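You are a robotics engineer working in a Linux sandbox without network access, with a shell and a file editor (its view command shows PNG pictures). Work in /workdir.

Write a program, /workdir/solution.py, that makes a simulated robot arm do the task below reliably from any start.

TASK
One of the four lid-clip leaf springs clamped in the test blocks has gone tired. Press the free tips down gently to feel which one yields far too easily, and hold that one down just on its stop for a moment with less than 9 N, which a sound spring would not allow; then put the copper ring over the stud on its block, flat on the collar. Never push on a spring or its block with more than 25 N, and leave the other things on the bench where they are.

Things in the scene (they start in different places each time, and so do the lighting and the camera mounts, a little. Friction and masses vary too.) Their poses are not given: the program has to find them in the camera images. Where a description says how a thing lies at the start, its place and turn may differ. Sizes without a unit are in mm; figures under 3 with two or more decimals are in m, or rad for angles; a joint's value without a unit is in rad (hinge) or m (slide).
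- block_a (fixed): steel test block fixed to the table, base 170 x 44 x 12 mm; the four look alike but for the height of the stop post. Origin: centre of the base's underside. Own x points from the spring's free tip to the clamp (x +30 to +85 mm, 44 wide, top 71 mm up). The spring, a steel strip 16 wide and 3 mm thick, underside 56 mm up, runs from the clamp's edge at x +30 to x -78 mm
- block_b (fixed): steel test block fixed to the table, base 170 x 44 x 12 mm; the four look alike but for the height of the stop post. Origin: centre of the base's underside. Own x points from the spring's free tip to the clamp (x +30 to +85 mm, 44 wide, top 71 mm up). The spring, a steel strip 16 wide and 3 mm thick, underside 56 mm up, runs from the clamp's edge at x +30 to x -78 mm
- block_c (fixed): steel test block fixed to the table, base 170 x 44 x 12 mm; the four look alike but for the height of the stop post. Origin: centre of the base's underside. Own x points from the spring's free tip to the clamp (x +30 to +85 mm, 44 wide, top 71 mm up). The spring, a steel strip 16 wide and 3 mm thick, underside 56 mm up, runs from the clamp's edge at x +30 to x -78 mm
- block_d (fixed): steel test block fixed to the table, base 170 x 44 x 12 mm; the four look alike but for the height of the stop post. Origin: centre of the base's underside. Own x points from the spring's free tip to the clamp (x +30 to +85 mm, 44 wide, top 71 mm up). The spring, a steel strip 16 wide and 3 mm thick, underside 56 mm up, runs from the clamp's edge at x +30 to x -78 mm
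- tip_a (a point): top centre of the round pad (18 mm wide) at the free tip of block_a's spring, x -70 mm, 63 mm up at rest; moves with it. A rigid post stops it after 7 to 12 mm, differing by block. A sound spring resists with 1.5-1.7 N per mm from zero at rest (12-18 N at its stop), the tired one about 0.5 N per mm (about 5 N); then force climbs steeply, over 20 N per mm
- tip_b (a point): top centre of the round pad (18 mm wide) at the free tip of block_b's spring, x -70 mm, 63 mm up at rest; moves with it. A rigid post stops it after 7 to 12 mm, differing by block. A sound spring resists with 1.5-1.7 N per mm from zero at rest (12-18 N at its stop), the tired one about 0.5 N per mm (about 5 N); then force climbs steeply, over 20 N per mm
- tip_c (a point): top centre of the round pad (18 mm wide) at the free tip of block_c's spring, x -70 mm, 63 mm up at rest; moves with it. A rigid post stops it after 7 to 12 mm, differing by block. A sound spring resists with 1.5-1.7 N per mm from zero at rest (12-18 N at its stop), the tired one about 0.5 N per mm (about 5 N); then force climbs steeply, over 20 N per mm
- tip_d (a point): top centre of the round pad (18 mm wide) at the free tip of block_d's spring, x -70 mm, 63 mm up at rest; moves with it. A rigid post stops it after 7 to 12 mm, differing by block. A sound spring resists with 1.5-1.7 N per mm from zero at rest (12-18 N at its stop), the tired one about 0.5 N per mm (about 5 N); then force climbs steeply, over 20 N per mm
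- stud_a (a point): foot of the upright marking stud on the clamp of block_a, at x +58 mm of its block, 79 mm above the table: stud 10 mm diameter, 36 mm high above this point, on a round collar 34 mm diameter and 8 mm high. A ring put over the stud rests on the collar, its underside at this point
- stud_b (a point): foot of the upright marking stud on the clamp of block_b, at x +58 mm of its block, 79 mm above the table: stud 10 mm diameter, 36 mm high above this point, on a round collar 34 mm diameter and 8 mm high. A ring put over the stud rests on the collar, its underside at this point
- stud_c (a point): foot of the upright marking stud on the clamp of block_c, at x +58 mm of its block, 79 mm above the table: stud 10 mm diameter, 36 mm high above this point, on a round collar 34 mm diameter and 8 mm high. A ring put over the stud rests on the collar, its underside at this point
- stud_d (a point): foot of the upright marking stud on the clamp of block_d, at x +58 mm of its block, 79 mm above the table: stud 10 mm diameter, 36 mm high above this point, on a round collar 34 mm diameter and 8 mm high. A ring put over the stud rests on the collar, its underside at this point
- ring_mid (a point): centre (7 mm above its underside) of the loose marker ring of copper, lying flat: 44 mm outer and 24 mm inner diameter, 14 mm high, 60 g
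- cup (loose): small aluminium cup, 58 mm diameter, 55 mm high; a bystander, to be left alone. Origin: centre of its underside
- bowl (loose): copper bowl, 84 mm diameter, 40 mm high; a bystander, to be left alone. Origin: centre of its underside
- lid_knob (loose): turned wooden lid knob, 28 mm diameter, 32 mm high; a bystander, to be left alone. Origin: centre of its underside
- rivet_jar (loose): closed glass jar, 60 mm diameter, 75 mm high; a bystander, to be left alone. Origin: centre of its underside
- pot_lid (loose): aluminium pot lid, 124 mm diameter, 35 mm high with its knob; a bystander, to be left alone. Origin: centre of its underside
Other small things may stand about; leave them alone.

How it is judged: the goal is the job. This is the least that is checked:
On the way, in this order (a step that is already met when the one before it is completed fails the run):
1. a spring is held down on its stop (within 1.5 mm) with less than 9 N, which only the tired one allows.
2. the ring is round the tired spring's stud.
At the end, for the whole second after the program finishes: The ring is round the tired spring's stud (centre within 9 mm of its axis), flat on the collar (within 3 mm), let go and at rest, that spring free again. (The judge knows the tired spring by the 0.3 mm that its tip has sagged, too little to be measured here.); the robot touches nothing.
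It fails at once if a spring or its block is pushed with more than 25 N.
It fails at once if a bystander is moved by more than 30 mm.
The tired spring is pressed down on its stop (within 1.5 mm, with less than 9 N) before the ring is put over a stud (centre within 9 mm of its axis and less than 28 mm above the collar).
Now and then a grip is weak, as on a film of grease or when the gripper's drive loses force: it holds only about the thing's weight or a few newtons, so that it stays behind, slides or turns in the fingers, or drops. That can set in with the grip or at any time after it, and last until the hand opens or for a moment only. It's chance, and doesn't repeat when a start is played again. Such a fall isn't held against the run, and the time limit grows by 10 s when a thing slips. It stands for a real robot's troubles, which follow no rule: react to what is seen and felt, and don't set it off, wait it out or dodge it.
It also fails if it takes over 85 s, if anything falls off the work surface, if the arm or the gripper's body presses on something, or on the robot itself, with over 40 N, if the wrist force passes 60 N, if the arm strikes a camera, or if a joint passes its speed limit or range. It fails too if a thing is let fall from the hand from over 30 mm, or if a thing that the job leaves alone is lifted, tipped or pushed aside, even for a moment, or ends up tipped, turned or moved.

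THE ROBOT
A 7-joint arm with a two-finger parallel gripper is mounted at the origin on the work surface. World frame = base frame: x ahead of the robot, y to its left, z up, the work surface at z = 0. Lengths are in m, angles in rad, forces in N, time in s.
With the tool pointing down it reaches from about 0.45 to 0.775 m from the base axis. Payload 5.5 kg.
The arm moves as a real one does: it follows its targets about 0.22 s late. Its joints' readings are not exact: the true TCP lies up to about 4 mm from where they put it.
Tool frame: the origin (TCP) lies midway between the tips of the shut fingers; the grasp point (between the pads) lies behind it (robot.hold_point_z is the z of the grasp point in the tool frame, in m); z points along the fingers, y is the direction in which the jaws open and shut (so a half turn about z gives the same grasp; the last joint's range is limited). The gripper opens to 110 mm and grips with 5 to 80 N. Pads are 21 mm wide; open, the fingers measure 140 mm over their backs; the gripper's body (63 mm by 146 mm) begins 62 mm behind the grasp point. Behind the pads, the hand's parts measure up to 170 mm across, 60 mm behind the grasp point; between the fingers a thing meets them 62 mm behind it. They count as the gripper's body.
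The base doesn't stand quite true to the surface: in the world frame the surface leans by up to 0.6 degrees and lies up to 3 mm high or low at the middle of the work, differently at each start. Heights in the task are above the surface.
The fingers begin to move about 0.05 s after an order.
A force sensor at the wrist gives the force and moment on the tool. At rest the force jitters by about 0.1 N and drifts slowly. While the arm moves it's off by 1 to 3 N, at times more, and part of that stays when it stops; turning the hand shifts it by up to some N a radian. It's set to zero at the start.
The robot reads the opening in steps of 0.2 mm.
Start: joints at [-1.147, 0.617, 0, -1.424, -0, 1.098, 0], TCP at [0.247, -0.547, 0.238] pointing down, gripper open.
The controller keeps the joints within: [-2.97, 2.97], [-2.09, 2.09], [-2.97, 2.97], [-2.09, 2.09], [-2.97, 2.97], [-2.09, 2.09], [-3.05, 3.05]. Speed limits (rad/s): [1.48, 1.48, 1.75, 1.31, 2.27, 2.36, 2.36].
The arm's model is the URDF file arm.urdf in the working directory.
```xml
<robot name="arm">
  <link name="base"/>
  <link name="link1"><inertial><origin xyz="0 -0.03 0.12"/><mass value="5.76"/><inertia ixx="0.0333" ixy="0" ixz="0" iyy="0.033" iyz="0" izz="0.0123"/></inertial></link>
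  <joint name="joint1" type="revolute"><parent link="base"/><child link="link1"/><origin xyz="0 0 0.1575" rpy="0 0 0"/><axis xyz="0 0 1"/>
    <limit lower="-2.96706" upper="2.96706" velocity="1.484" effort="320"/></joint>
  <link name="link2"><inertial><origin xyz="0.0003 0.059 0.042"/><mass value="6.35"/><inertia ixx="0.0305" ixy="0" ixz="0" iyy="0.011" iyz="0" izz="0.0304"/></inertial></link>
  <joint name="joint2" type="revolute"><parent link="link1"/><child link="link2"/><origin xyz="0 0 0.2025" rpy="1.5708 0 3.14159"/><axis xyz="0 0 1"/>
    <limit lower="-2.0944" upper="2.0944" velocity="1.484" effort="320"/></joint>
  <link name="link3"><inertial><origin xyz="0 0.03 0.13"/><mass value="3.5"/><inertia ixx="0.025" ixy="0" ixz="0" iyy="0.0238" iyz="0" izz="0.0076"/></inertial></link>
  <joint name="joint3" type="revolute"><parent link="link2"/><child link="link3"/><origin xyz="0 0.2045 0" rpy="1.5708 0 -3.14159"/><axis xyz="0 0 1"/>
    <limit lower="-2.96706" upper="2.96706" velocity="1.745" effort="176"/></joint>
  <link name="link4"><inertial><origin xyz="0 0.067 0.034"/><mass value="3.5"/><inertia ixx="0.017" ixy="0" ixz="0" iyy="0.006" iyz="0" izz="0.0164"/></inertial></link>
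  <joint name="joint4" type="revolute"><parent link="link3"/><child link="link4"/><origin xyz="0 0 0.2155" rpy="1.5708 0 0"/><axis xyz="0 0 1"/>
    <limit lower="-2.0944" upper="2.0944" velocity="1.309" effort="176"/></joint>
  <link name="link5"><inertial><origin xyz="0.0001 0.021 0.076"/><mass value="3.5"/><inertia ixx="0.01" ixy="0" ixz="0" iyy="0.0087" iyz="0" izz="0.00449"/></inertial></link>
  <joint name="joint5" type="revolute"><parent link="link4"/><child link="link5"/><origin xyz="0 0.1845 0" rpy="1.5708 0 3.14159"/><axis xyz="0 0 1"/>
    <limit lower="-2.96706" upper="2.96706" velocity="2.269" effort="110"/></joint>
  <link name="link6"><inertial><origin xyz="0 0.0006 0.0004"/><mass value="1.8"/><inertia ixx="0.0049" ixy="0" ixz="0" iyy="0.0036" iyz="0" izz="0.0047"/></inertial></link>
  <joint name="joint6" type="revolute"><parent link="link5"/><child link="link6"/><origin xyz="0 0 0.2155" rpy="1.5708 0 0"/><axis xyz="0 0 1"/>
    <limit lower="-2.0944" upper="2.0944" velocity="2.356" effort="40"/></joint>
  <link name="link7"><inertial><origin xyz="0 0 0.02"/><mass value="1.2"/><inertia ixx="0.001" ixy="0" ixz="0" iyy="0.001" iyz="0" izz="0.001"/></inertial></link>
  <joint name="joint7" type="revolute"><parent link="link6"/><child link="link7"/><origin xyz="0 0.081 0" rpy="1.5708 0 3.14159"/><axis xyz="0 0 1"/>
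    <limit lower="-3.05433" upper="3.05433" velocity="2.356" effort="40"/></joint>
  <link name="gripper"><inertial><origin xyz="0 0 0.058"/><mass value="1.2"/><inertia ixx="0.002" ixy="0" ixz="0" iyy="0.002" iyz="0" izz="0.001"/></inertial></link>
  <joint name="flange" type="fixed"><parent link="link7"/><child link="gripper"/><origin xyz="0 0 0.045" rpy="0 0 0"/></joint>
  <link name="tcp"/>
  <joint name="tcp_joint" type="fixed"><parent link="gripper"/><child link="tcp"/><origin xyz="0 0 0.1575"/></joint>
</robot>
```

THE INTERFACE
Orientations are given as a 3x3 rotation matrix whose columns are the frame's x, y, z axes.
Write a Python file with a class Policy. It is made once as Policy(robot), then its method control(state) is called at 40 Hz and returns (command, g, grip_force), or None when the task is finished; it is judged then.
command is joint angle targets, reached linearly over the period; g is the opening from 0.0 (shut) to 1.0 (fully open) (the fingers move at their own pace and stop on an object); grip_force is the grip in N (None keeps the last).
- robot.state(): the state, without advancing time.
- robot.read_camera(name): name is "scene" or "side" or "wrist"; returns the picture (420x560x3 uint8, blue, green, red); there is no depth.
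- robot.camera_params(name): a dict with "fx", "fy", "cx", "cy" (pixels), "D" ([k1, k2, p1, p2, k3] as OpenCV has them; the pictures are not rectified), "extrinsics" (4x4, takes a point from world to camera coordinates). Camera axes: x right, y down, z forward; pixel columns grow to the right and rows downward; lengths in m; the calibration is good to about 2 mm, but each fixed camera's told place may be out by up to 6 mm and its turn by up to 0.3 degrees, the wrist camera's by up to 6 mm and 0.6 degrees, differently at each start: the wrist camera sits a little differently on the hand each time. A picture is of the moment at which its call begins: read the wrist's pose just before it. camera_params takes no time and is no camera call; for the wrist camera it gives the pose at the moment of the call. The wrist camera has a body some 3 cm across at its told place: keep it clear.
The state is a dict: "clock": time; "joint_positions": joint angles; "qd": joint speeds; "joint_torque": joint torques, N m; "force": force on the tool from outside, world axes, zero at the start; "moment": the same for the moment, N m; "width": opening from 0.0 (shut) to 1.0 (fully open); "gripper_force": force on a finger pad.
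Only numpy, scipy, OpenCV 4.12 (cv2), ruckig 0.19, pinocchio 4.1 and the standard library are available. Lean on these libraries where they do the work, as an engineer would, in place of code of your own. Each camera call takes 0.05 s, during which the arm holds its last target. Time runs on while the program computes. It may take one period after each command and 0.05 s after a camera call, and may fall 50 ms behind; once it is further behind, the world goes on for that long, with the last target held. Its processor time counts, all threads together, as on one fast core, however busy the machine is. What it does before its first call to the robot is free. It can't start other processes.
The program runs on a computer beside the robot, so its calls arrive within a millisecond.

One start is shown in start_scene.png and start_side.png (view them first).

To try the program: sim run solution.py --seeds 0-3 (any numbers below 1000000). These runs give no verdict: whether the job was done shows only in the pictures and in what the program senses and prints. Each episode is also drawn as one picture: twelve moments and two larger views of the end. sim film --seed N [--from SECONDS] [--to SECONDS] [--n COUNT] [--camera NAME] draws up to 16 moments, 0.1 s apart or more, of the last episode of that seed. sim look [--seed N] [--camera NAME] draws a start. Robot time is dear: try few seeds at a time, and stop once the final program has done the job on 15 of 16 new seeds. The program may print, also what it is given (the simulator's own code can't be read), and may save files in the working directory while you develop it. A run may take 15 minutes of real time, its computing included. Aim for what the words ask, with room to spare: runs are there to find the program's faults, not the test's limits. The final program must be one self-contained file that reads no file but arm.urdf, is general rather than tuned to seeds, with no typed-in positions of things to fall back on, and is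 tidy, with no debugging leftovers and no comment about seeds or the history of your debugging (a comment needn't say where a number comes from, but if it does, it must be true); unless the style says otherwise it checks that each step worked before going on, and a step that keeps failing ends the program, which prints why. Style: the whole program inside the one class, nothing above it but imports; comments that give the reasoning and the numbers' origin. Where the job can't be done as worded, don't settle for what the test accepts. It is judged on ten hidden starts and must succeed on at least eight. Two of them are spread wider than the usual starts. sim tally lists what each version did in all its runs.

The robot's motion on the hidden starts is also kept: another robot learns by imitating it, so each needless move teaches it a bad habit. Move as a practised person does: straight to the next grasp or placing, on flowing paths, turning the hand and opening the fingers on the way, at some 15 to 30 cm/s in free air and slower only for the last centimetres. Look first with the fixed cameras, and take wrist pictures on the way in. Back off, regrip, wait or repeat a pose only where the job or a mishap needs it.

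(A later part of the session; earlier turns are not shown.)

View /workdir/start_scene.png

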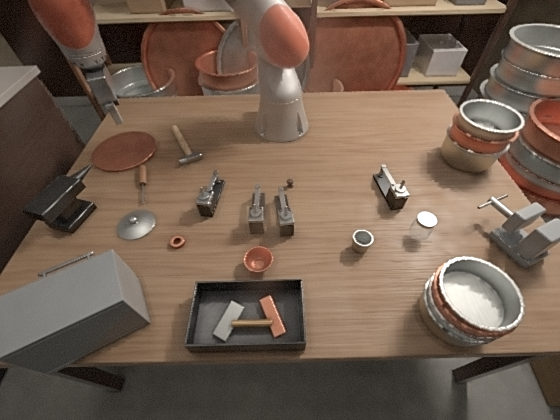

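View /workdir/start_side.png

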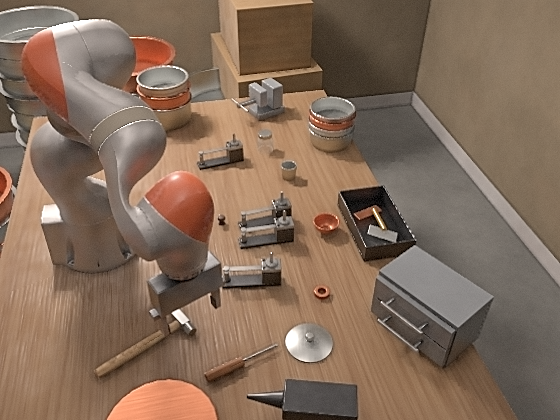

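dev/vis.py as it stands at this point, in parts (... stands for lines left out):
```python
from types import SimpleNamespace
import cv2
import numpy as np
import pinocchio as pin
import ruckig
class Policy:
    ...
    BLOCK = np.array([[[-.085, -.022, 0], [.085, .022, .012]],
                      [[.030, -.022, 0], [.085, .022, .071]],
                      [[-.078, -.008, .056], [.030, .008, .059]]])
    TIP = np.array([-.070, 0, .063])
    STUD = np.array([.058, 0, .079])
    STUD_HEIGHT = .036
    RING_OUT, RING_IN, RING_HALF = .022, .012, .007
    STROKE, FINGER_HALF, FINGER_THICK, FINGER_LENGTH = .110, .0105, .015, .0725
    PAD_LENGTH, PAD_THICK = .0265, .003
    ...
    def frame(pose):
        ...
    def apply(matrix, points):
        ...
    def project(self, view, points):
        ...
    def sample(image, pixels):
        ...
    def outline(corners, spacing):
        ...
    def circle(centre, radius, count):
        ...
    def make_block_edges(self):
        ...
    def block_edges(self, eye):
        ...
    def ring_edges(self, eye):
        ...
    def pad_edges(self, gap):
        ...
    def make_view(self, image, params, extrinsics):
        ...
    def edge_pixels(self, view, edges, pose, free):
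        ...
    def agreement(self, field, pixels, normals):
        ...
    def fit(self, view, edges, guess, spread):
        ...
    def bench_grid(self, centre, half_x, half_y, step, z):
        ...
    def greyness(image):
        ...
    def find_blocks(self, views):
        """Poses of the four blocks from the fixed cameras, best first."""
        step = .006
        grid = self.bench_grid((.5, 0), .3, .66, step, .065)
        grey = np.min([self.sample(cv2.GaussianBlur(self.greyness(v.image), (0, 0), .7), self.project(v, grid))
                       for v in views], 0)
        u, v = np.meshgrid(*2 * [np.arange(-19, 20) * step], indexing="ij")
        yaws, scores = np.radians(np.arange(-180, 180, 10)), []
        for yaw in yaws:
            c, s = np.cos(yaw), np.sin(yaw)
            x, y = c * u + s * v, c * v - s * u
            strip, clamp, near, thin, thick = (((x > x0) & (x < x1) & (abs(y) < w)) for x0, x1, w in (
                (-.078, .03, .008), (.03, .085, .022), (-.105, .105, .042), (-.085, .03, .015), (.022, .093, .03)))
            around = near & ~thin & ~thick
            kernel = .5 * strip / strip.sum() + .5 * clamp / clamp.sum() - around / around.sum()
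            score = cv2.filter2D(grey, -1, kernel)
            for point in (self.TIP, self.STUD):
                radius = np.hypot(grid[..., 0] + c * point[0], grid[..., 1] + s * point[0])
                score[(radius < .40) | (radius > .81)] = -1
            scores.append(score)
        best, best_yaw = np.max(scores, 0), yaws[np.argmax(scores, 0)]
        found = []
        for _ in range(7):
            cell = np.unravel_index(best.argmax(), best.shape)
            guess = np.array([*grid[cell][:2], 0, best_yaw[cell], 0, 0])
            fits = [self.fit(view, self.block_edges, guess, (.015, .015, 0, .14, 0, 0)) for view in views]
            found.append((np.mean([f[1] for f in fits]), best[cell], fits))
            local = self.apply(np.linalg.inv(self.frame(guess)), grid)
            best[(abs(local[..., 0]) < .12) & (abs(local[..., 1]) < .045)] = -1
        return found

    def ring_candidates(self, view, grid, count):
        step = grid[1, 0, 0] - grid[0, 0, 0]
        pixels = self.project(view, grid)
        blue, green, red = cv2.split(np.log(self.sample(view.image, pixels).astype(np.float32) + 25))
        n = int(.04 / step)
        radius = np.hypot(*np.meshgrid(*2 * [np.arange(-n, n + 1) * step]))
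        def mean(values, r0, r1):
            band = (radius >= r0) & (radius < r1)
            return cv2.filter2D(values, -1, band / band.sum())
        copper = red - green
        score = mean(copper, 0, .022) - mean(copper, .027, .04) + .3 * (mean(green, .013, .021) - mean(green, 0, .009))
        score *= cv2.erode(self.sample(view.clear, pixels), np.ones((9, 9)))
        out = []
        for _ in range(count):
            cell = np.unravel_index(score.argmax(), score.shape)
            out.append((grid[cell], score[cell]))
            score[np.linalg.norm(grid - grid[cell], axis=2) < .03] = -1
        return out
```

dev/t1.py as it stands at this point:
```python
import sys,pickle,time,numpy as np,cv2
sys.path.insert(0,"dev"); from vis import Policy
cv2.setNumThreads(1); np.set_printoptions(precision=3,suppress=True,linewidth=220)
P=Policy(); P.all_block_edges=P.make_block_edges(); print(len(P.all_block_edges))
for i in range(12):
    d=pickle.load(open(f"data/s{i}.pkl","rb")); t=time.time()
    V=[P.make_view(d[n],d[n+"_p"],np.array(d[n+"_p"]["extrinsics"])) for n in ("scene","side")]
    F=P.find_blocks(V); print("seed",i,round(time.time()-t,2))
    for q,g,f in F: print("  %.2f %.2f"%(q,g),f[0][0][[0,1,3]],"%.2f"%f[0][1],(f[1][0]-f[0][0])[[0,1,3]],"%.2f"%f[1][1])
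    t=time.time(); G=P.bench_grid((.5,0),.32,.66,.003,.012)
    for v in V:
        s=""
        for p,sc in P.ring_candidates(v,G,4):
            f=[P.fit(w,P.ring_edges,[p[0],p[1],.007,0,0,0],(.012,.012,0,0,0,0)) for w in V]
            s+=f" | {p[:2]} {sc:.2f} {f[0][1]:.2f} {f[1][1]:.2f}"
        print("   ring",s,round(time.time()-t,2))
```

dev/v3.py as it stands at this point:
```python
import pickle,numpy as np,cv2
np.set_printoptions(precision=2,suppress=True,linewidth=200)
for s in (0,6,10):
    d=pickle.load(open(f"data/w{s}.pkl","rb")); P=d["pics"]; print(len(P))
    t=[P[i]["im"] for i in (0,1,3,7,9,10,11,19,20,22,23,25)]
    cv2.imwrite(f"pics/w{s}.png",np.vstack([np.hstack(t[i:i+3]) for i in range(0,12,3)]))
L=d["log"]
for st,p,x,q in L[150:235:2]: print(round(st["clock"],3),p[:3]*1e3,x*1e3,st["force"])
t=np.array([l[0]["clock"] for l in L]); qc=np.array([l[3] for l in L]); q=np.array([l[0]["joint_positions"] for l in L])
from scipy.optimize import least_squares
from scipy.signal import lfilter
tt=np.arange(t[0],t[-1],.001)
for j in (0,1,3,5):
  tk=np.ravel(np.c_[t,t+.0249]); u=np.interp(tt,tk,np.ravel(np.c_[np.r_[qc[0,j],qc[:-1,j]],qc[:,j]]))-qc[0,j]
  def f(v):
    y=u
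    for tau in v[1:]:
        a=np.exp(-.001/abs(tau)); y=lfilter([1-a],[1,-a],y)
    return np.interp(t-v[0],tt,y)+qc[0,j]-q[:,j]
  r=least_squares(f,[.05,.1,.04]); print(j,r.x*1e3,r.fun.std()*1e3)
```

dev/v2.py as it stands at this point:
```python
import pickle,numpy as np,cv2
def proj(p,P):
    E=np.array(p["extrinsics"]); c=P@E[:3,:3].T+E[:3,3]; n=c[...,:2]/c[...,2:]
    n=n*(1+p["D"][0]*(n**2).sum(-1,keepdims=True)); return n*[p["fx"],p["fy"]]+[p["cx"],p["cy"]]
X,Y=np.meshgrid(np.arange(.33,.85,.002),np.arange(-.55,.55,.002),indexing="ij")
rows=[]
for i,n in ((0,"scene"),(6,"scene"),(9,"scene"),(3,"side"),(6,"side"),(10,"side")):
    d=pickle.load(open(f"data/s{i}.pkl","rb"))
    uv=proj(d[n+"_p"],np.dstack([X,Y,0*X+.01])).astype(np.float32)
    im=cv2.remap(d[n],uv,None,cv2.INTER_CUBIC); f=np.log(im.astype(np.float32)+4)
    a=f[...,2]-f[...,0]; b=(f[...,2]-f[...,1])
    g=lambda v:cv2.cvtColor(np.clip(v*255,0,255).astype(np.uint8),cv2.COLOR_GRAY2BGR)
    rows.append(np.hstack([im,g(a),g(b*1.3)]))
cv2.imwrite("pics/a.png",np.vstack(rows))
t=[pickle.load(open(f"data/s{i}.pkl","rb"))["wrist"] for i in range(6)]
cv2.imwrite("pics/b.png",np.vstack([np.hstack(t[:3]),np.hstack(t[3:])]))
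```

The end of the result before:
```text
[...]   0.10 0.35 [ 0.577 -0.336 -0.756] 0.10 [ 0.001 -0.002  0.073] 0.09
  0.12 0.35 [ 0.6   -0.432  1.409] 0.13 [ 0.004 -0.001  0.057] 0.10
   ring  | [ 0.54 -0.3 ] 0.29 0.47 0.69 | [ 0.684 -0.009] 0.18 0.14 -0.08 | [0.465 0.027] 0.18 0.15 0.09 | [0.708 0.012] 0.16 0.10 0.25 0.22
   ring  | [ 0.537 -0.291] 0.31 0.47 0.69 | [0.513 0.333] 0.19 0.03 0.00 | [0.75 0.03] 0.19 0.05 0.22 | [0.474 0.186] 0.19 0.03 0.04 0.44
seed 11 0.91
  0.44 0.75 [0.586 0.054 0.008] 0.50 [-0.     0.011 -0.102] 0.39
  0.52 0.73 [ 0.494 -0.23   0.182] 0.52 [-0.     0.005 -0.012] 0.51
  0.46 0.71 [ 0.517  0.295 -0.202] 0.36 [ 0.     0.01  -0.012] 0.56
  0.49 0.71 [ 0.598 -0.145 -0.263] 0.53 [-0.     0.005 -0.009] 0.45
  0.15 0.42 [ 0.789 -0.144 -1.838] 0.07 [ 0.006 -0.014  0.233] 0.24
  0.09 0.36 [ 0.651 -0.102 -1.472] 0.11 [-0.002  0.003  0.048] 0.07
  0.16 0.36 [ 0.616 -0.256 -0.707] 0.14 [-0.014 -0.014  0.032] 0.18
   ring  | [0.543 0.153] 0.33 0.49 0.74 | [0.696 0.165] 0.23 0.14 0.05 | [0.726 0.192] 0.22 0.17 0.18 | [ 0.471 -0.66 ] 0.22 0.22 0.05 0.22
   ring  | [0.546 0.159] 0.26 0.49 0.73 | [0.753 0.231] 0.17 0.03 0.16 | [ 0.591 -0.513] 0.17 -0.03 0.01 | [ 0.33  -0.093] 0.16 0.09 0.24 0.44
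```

```bash
cd /workdir; python3 - <<'E'
s=open("dev/vis.py").read()
a=s.index("        grey = np.min([self.sample"); b=s.index("        u, v = np.meshgrid(*2")
s=s[:a]+'''        grey = sum(w * self.sample(cv2.GaussianBlur(self.greyness(v.image), (0, 0), .7), self.project(v, grid))
                   for w, v in zip(self.W, views))
'''+s[b:]
a=s.index("        best, best_yaw ="); b=s.index("    def ring_candidates")
s=s[:a]+'''        scores, found = np.array(scores), []
        for n in range(40):
            turn, *cell = np.unravel_index(scores.argmax(), scores.shape)
            guess = np.array([*grid[cell[0], cell[1], :2], 0, yaws[turn], 0, 0])
            fits = [self.fit(view, self.block_edges, guess, (.018, .018, 0, .14, 0, 0)) for view in views]
            local = abs(self.apply(np.linalg.inv(self.frame(guess)), grid))
            if np.mean([f[1] for f in fits]) > .3:
                found.append((np.mean([f[1] for f in fits]), n, fits))
                scores[:, (local[..., 0] < .12) & (local[..., 1] < .05)] = -1
                if len(found) == 4: break
            else:
                for k in np.flatnonzero(np.cos(yaws - yaws[turn]) > .9):
                    scores[k, (local[..., 0] < .02) & (local[..., 1] < .02)] = -1
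        return found

'''+s[b:]
open("dev/vis.py","w").write(s)
E
cat > dev/t1.py <<'E'
import sys,pickle,time,numpy as np,cv2
sys.path.insert(0,"dev"); from vis import Policy
cv2.setNumThreads(1); np.set_printoptions(precision=3,suppress=True,linewidth=220)
P=Policy(); P.all_block_edges=P.make_block_edges()
for W in ((1,0),(.7,.3),(.5,.5)):
  P.W=W; print(W)
  for i in range(12):
    d=pickle.load(open(f"data/s{i}.pkl","rb")); t=time.time()
    V=[P.make_view(d[n],d[n+"_p"],np.array(d[n+"_p"]["extrinsics"])) for n in ("scene","side")]
    F=P.find_blocks(V); print(" seed",i,round(time.time()-t,2),[(n,round(float(q),2)) for q,n,f in F])
E
python3 dev/t1.py
cat > dev/t2.py <<'E'
import sys,pickle,time,numpy as np,cv2,pinocchio as pin
sys.path.insert(0,"dev"); from vis import Policy
cv2.setNumThreads(1); np.set_printoptions(precision=2,suppress=True,linewidth=220)
P=Policy(); P.all_block_edges=P.make_block_edges(); P.W=(.7,.3)
m=pin.buildModelFromUrdf("arm.urdf"); D=m.createData()
def fk(q):
    pin.framesForwardKinematics(m,D,np.array(q)); return D.oMf[m.getFrameId("tcp")].homogeneous.copy()
def draw(v,edges,pose):
    im=cv2.resize(v.image,None,fx=2,fy=2,interpolation=cv2.INTER_CUBIC)
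    for p in P.edge_pixels(v,edges,pose,[0])[0]: cv2.circle(im,tuple(np.round(p*2+.5).astype(int)),1,(0,255,0),-1)
    return im
U=np.array([1e3,1e3,1e3,57.3,57.3,57.3])
for L in (.025,.026,.027,.028):
  P.PAD_LENGTH=L; R=[]
  for i in range(12):
    d=pickle.load(open(f"data/s{i}.pkl","rb")); t=time.time()
    E=np.array(d["wrist_p"]["extrinsics"])@fk(d["state"]["joint_positions"])
    v=P.make_view(d["wrist"],d["wrist_p"],E); ed=P.pad_edges(d["state"]["width"]*.11)
    pose,q=P.fit(v,lambda e:ed,np.zeros(6),(.009,.009,.007,.012,0,0)); R.append(np.r_[(pose*U)[:4],q,time.time()-t])
  print(L,np.mean(R,0))
  if L==.026: print(np.array(R))
P.PAD_LENGTH=.026
ims=[]
for s in (0,6,10):
    d=pickle.load(open(f"data/w{s}.pkl","rb"))
    V=[P.make_view(d[n],d[n+"_p"],np.array(d[n+"_p"]["extrinsics"])) for n in ("scene","side")]
    B=sorted([(f[0][0]+f[1][0])/2 for q,n,f in P.find_blocks(V)],key=lambda b:b[1])
    E=np.array(d["wrist_p"]["extrinsics"])@fk(d["state"]["joint_positions"])
    v=P.make_view(d["wrist"],d["wrist_p"],E); ed=P.pad_edges(.11)
    pose,q=P.fit(v,lambda e:ed,np.zeros(6),(.009,.009,.007,.012,0,0)); E=E@P.frame(pose); print("seed",s,pose*U)
    if s==0: ims.append(draw(v,lambda e:ed,pose))
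    for k,pc in enumerate(d["pics"]):
        if pc["tag"]=="r": continue
        t=time.time(); T=fk(pc["st"]["joint_positions"])
        v=P.make_view(pc["im"],pc["p"],E@np.linalg.inv(T)); v.clear[272:,262:425]=0; v.clear[365:]=0
        b=B[pc["tag"]]; pose,q=P.fit(v,P.block_edges,b,(.016,.016,.008,.08,0,0))
        tip=lambda p:P.apply(P.frame(p),P.TIP)
        print(pc["tag"],"tcp",(T[:3,3]-tip(b))*1e3,"d tip",(tip(pose)-tip(b))*1e3,"%.2f"%((pose-b)[3]*57.3),"q %.2f t %.3f"%(q,time.time()-t))
        if (s,k) in ((0,5),(0,11),(10,3)): ims.append(draw(v,P.block_edges,pose))
cv2.imwrite("pics/a.png",np.vstack([np.hstack(ims[:2]),np.hstack(ims[2:4])]))
E
python3 dev/t2.py
```

View /workdir/pics/a.png

```text
(1, 0)
 seed 0 1.05 [(0, 0.49), (1, 0.47), (2, 0.48), (3, 0.48)]
 seed 1 0.8 [(0, 0.45), (1, 0.49), (2, 0.47), (9, 0.4)]
 seed 2 1.12 [(0, 0.5), (1, 0.51), (9, 0.46), (14, 0.5)]
 seed 3 0.89 [(0, 0.4), (1, 0.54), (2, 0.53), (5, 0.42)]
 seed 4 0.79 [(0, 0.5), (1, 0.4), (2, 0.45), (3, 0.46)]
 seed 5 0.72 [(0, 0.52), (1, 0.37), (2, 0.52), (5, 0.42)]
 seed 6 0.64 [(0, 0.53), (1, 0.47), (2, 0.46), (3, 0.52)]
 seed 7 0.77 [(0, 0.47), (1, 0.42), (2, 0.49), (3, 0.42)]
 seed 8 0.66 [(0, 0.53), (1, 0.47), (2, 0.44), (3, 0.5)]
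 seed 9 0.72 [(0, 0.48), (1, 0.48), (3, 0.44), (5, 0.53)]
 seed 10 0.61 [(0, 0.47), (1, 0.45), (2, 0.48), (3, 0.41)]
 seed 11 0.62 [(0, 0.5), (1, 0.52), (2, 0.46), (3, 0.5)]
(0.7, 0.3)
 seed 0 0.69 [(0, 0.49), (1, 0.47), (2, 0.47), (3, 0.48)]
 seed 1 0.74 [(0, 0.45), (3, 0.49), (4, 0.47), (8, 0.4)]
 seed 2 0.9 [(0, 0.5), (1, 0.57), (7, 0.46), (17, 0.49)]
 seed 3 0.67 [(0, 0.4), (2, 0.54), (3, 0.42), (5, 0.53)]
 seed 4 0.63 [(0, 0.5), (1, 0.43), (2, 0.46), (3, 0.46)]
 seed 5 0.8 [(0, 0.52), (1, 0.44), (3, 0.52), (12, 0.4)]
 seed 6 0.62 [(0, 0.53), (1, 0.47), (2, 0.46), (3, 0.52)]
 seed 7 0.65 [(0, 0.47), (1, 0.42), (2, 0.41), (3, 0.49)]
 seed 8 0.64 [(0, 0.5), (1, 0.48), (2, 0.41), (3, 0.5)]
 seed 9 0.63 [(0, 0.48), (1, 0.47), (2, 0.44), (3, 0.53)]
 seed 10 0.63 [(0, 0.47), (1, 0.44), (2, 0.37), (3, 0.41)]
 seed 11 0.65 [(0, 0.5), (1, 0.46), (2, 0.52), (3, 0.49)]
(0.5, 0.5)
 seed 0 0.63 [(0, 0.49), (1, 0.47), (2, 0.47), (3, 0.47)]
 seed 1 0.72 [(1, 0.45), (5, 0.4), (6, 0.49), (8, 0.46)]
 seed 2 0.98 [(0, 0.5), (1, 0.57), (4, 0.46), (21, 0.49)]
 seed 3 0.76 [(0, 0.46), (1, 0.44), (6, 0.53), (8, 0.54)]
 seed 4 0.64 [(0, 0.5), (1, 0.43), (2, 0.46), (3, 0.46)]
 seed 5 1.04 [(0, 0.52), (4, 0.44), (6, 0.52), (18, 0.42)]
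 seed 6 0.64 [(0, 0.53), (1, 0.47), (2, 0.46), (3, 0.52)]
 seed 7 0.62 [(0, 0.47), (1, 0.42), (2, 0.41), (3, 0.49)]
 seed 8 0.66 [(0, 0.53), (1, 0.48), (2, 0.41), (4, 0.5)]
 seed 9 0.76 [(0, 0.48), (1, 0.47), (2, 0.44), (3, 0.53)]
 seed 10 0.64 [(0, 0.47), (1, 0.45), (2, 0.37), (3, 0.41)]
 seed 11 0.61 [(0, 0.46), (1, 0.49), (2, 0.5), (3, 0.52)]
0.025 [ 1.26 -0.49 -0.45 -0.05  0.49  0.11]
0.026 [ 1.42 -0.41  0.09 -0.04  0.52  0.03]
[[ 3.38 -2.26 -1.58 -0.24  0.48  0.03]
 [ 2.54  3.57 -0.72 -0.17  0.54  0.03]
 [ 4.76 -1.4   0.77  0.1   0.46  0.03]
 [-0.2  -0.63 -2.31 -0.04  0.57  0.03]
 [-0.93 -0.53  4.87 -0.12  0.5   0.04]
 [-3.72 -2.03  2.79  0.04  0.6   0.03]
 [ 0.46 -2.29 -4.04 -0.4   0.52  0.03]
 [ 0.27  1.15 -1.27 -0.11  0.48  0.03]
 [ 1.74  1.48 -1.14  0.36  0.49  0.04]
 [ 0.12 -2.97 -1.4   0.01  0.57  0.03]
 [ 3.68  3.37  3.07 -0.14  0.5   0.03]
 [ 4.93 -2.31  2.02  0.25  0.57  0.04]]
0.027 [ 1.53 -0.3   0.63 -0.07  0.48  0.03]
0.028 [ 1.52 -0.23  0.82 -0.14  0.43  0.04]
Traceback (most recent call last):
  File "/workdir/dev/t2.py", line 28, in <module>
    E=np.array(d["wrist_p"]["extrinsics"])@fk(d["state"]["joint_positions"])
                                              ~^^^^^^^^^
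KeyError: 'state'
```

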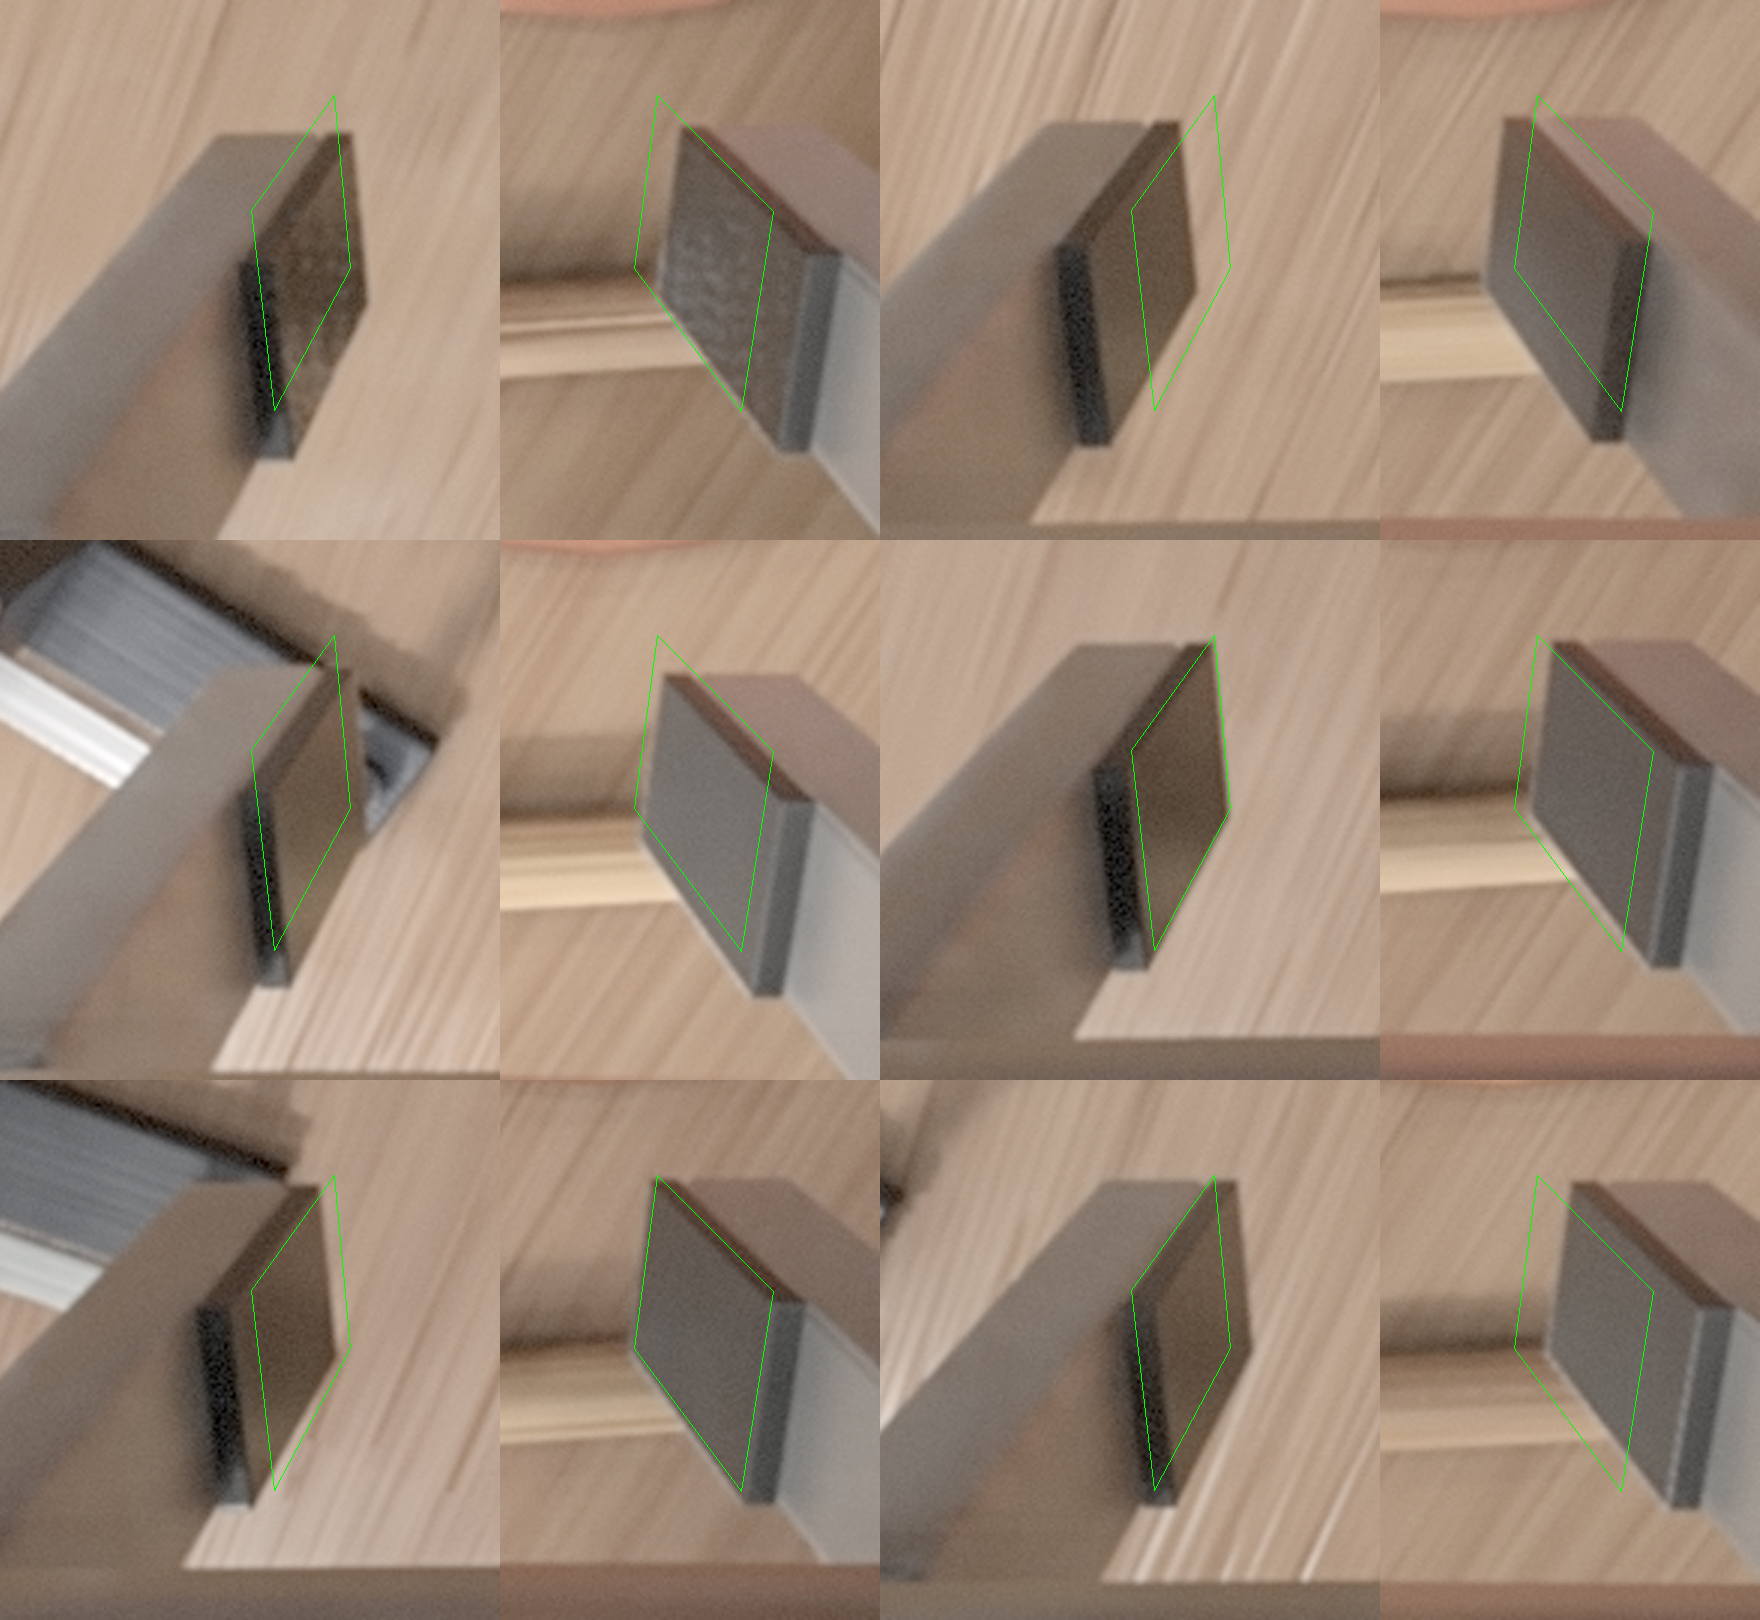

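```bash
cd /workdir; sed -i 's/^    V=\[P.make_view(d\[n\]/    d["state"]=pickle.load(open(f"data\/s{s}.pkl","rb"))["state"]\n&/; s/for L in (.025,.026,.027,.028)/for L in ()/' dev/t2.py; python3 dev/t2.py
```

View /workdir/pics/a.png

```text
seed 0 [ 3.33 -2.25 -1.68 -0.23  0.    0.  ]
0 tcp [ -70.44 -197.27  131.81] d tip [ 4.14  0.85 -1.4 ] -0.81 q 0.55 t 0.361
0 tcp [-34.14 -98.81 108.51] d tip [ 5.23 -2.34  0.82] -1.00 q 0.48 t 0.035
0 tcp [-10.67 -33.29  93.11] d tip [ 3.61 -1.98 -4.38] -0.77 q 0.42 t 0.541
0 tcp [ -3.53 -12.9   88.32] d tip [ 3.66 -2.61 -3.75] -0.90 q 0.38 t 0.039
1 tcp [-66.26 -26.93  87.05] d tip [ 6.23 -3.65 -0.5 ] 0.25 q 0.48 t 0.029
1 tcp [-30.61 -11.4   87.03] d tip [ 6.13 -3.8  -1.31] 0.07 q 0.39 t 0.035
1 tcp [-6.93 -0.99 87.01] d tip [ 6.45 -3.79 -0.24] 0.03 q 0.47 t 0.037
1 tcp [ 0.4   2.25 86.99] d tip [ 6.58 -3.84  0.17] 0.03 q 0.49 t 0.031
1 tcp [ 2.47  3.14 45.62] d tip [ 6.1  -4.05 -1.02] -0.05 q 0.54 t 0.035
1 tcp [ 2.43  3.14 37.09] d tip [ 3.55 -4.84 -6.52] -0.26 q 0.39 t 0.037
1 tcp [46.58  2.91 93.85] d tip [ 7.29 -3.68 -1.86] -0.10 q 0.44 t 0.031
1 tcp [121.48   3.07 105.55] d tip [ 4.36 -4.3  -3.27] 0.14 q 0.40 t 0.028
2 tcp [ 72.95 -75.9   97.3 ] d tip [ 5.32 -4.64  0.58] -0.14 q 0.44 t 0.039
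2 tcp [ 33.63 -38.11  91.97] d tip [ 6.93 -5.1   1.66] 0.04 q 0.38 t 0.239
2 tcp [  7.37 -13.11  88.41] d tip [ 6.09 -4.81 -0.54] 0.06 q 0.41 t 0.039
2 tcp [-0.76 -5.39 87.34] d tip [ 6.32 -4.86 -0.13] 0.07 q 0.44 t 0.032
3 tcp [  70.86 -223.02   87.04] d tip [10.82 -5.16 -0.94] 0.36 q 0.47 t 0.030
3 tcp [  31.56 -107.59   87.07] d tip [11.63 -8.29 -0.22] 0.26 q 0.42 t 0.038
3 tcp [  4.48 -30.65  87.05] d tip [ 11.21 -10.14   0.96] 0.31 q 0.42 t 0.036
3 tcp [-4.14 -6.81 86.99] d tip [ 10.23 -10.33   0.72] 0.27 q 0.47 t 0.031
seed 6 [ 0.4  -2.29 -4.14 -0.4   0.    0.  ]
0 tcp [ -29.31 -123.95  131.78] d tip [-5.5  -3.02 -2.05] -0.38 q 0.60 t 0.022
0 tcp [-11.14 -58.6  108.5 ] d tip [-6.34 -4.22 -4.75] -0.31 q 0.50 t 0.214
0 tcp [  0.61 -15.13  93.09] d tip [-5.67 -6.21 -2.49] -0.01 q 0.38 t 0.027
0 tcp [ 4.22 -1.68 88.34] d tip [-5.23 -6.57 -1.35] -0.07 q 0.41 t 0.023
1 tcp [ -95.8  -143.95   87.03] d tip [0. 0. 0.] 0.00 q 0.00 t 0.008
1 tcp [-45.9  -73.89  86.99] d tip [-3.34 -4.09 -3.61] -1.24 q 0.51 t 0.022
1 tcp [-12.91 -26.87  87.02] d tip [-3.36 -5.04 -2.06] -1.31 q 0.49 t 0.022
1 tcp [ -2.75 -12.18  86.99] d tip [-3.13 -5.19 -0.93] -1.35 q 0.50 t 0.022
1 tcp [ 0.1  -8.15 45.64] d tip [-3.75 -5.16 -1.92] -1.33 q 0.47 t 0.024
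1 tcp [ 0.05 -8.15 37.09] d tip [-3.59 -5.25 -1.09] -1.23 q 0.48 t 0.025
1 tcp [44.19 -8.23 93.85] d tip [-1.96 -5.43 -0.14] -1.17 q 0.48 t 0.026
1 tcp [119.09  -8.17 105.57] d tip [-4.2  -6.38 -4.13] -0.99 q 0.54 t 0.025
2 tcp [ 43.38 -99.84  97.27] d tip [-3.74 -3.94 -3.52] -1.26 q 0.35 t 0.025
2 tcp [ 21.14 -53.32  91.94] d tip [-1.61 -5.84 -0.46] -0.84 q 0.41 t 0.025
2 tcp [  6.32 -22.42  88.44] d tip [-1.2  -5.96  0.12] -1.02 q 0.47 t 0.022
2 tcp [  1.61 -12.87  87.31] d tip [-1.34 -5.98 -0.34] -1.08 q 0.52 t 0.025
3 tcp [ 109.6  -125.56   87.03] d tip [ 1.76 -4.94 -0.66] -0.19 q 0.52 t 0.198
3 tcp [ 51.16 -62.64  87.05] d tip [-2.16 -6.29 -4.89] -0.11 q 0.39 t 0.217
3 tcp [ 11.92 -21.03  87.  ] d tip [ 1.18 -7.79 -0.54] 0.02 q 0.42 t 0.025
3 tcp [-0.33 -8.14 87.  ] d tip [ 1.77 -8.03  0.7 ] 0.15 q 0.49 t 0.023
seed 10 [ 3.64  3.38  2.96 -0.12  0.    0.  ]
0 tcp [-119.48  -75.42  132.01] d tip [ -1.37 -11.11  -1.9 ] 0.22 q 0.42 t 0.021
0 tcp [-55.05 -39.76 108.73] d tip [ -1.47 -11.91  -0.83] 0.18 q 0.45 t 0.018
0 tcp [-12.23 -15.75  93.17] d tip [ -1.83 -12.02  -2.44] -0.02 q 0.40 t 0.023
0 tcp [ 1.04 -8.25 88.32] d tip [ -3.08 -12.57  -3.03] 0.01 q 0.36 t 0.024
1 tcp [  27.48 -167.08   87.16] d tip [-2.15 -6.32 -0.7 ] -2.05 q 0.45 t 0.022
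1 tcp [ 14.12 -77.43  87.09] d tip [-2.56 -6.67 -3.61] -2.13 q 0.43 t 0.540
1 tcp [  4.8  -18.07  87.03] d tip [-1.87 -7.7  -3.73] -2.26 q 0.38 t 0.023
1 tcp [ 1.83  0.3  87.03] d tip [-0.4  -7.7  -1.39] -2.23 q 0.40 t 0.025
1 tcp [ 1.03  5.32 45.7 ] d tip [ 1.38 -7.27 -0.06] -2.32 q 0.40 t 0.024
1 tcp [ 0.93  5.35 37.09] d tip [ 1.37 -7.17 -0.35] -2.42 q 0.40 t 0.027
1 tcp [44.32 12.67 93.84] d tip [ 0.78 -7.57 -2.48] -2.43 q 0.45 t 0.023
1 tcp [118.11  25.89 105.56] d tip [-1.89 -8.34 -4.64] -2.48 q 0.40 t 0.022
2 tcp [  49.02 -101.08   97.27] d tip [ 2.41 -6.04 -7.36] -2.06 q 0.40 t 0.027
2 tcp [ 23.26 -47.41  91.94] d tip [ 3.74 -7.81  0.1 ] -2.07 q 0.34 t 0.025
2 tcp [  6.02 -11.79  88.42] d tip [ 4.14 -7.86  1.66] -1.96 q 0.40 t 0.026
2 tcp [ 0.58 -0.77 87.31] d tip [ 4.12 -7.9   1.52] -1.90 q 0.41 t 0.023
3 tcp [-19.01 -79.23  87.04] d tip [  1.91 -12.55  -4.71] 0.74 q 0.59 t 0.022
3 tcp [ -8.75 -42.47  87.02] d tip [  2.38 -14.01  -2.79] 0.77 q 0.44 t 0.026
3 tcp [ -1.99 -17.97  87.  ] d tip [  2.74 -14.6   -1.31] 0.75 q 0.40 t 0.024
3 tcp [  0.09 -10.37  87.  ] d tip [  2.79 -14.76  -1.3 ] 0.74 q 0.40 t 0.023
```

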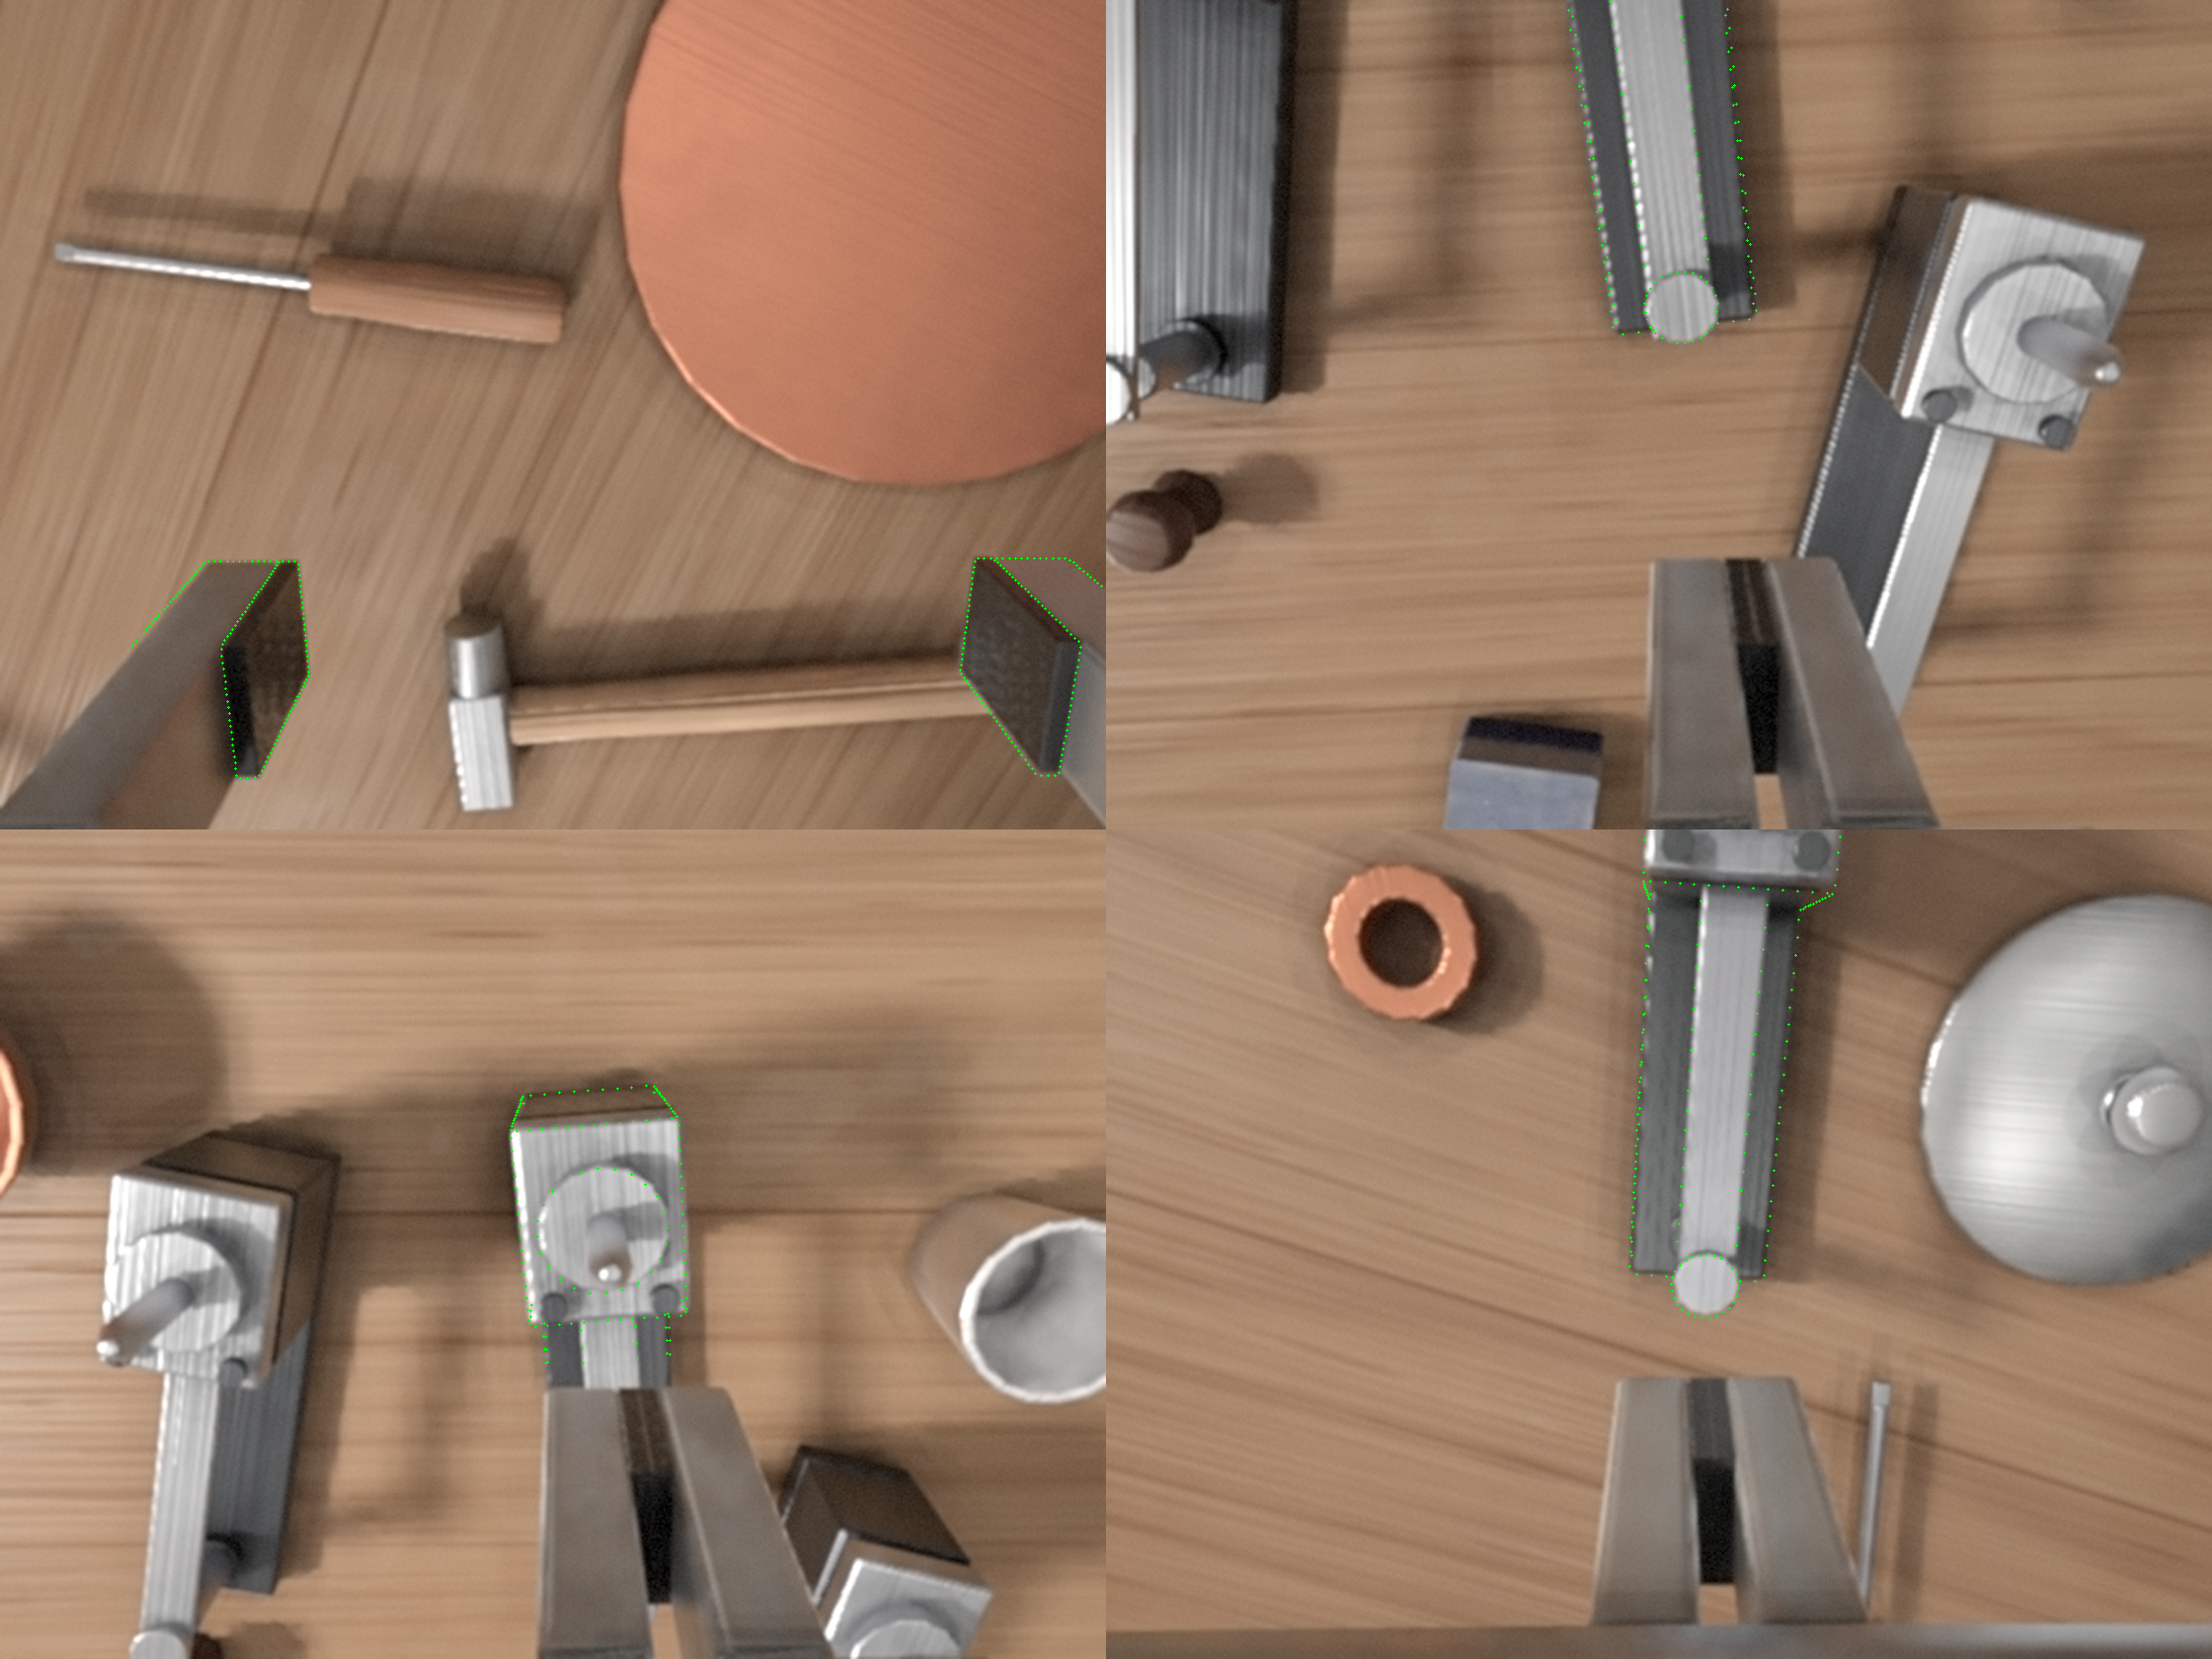

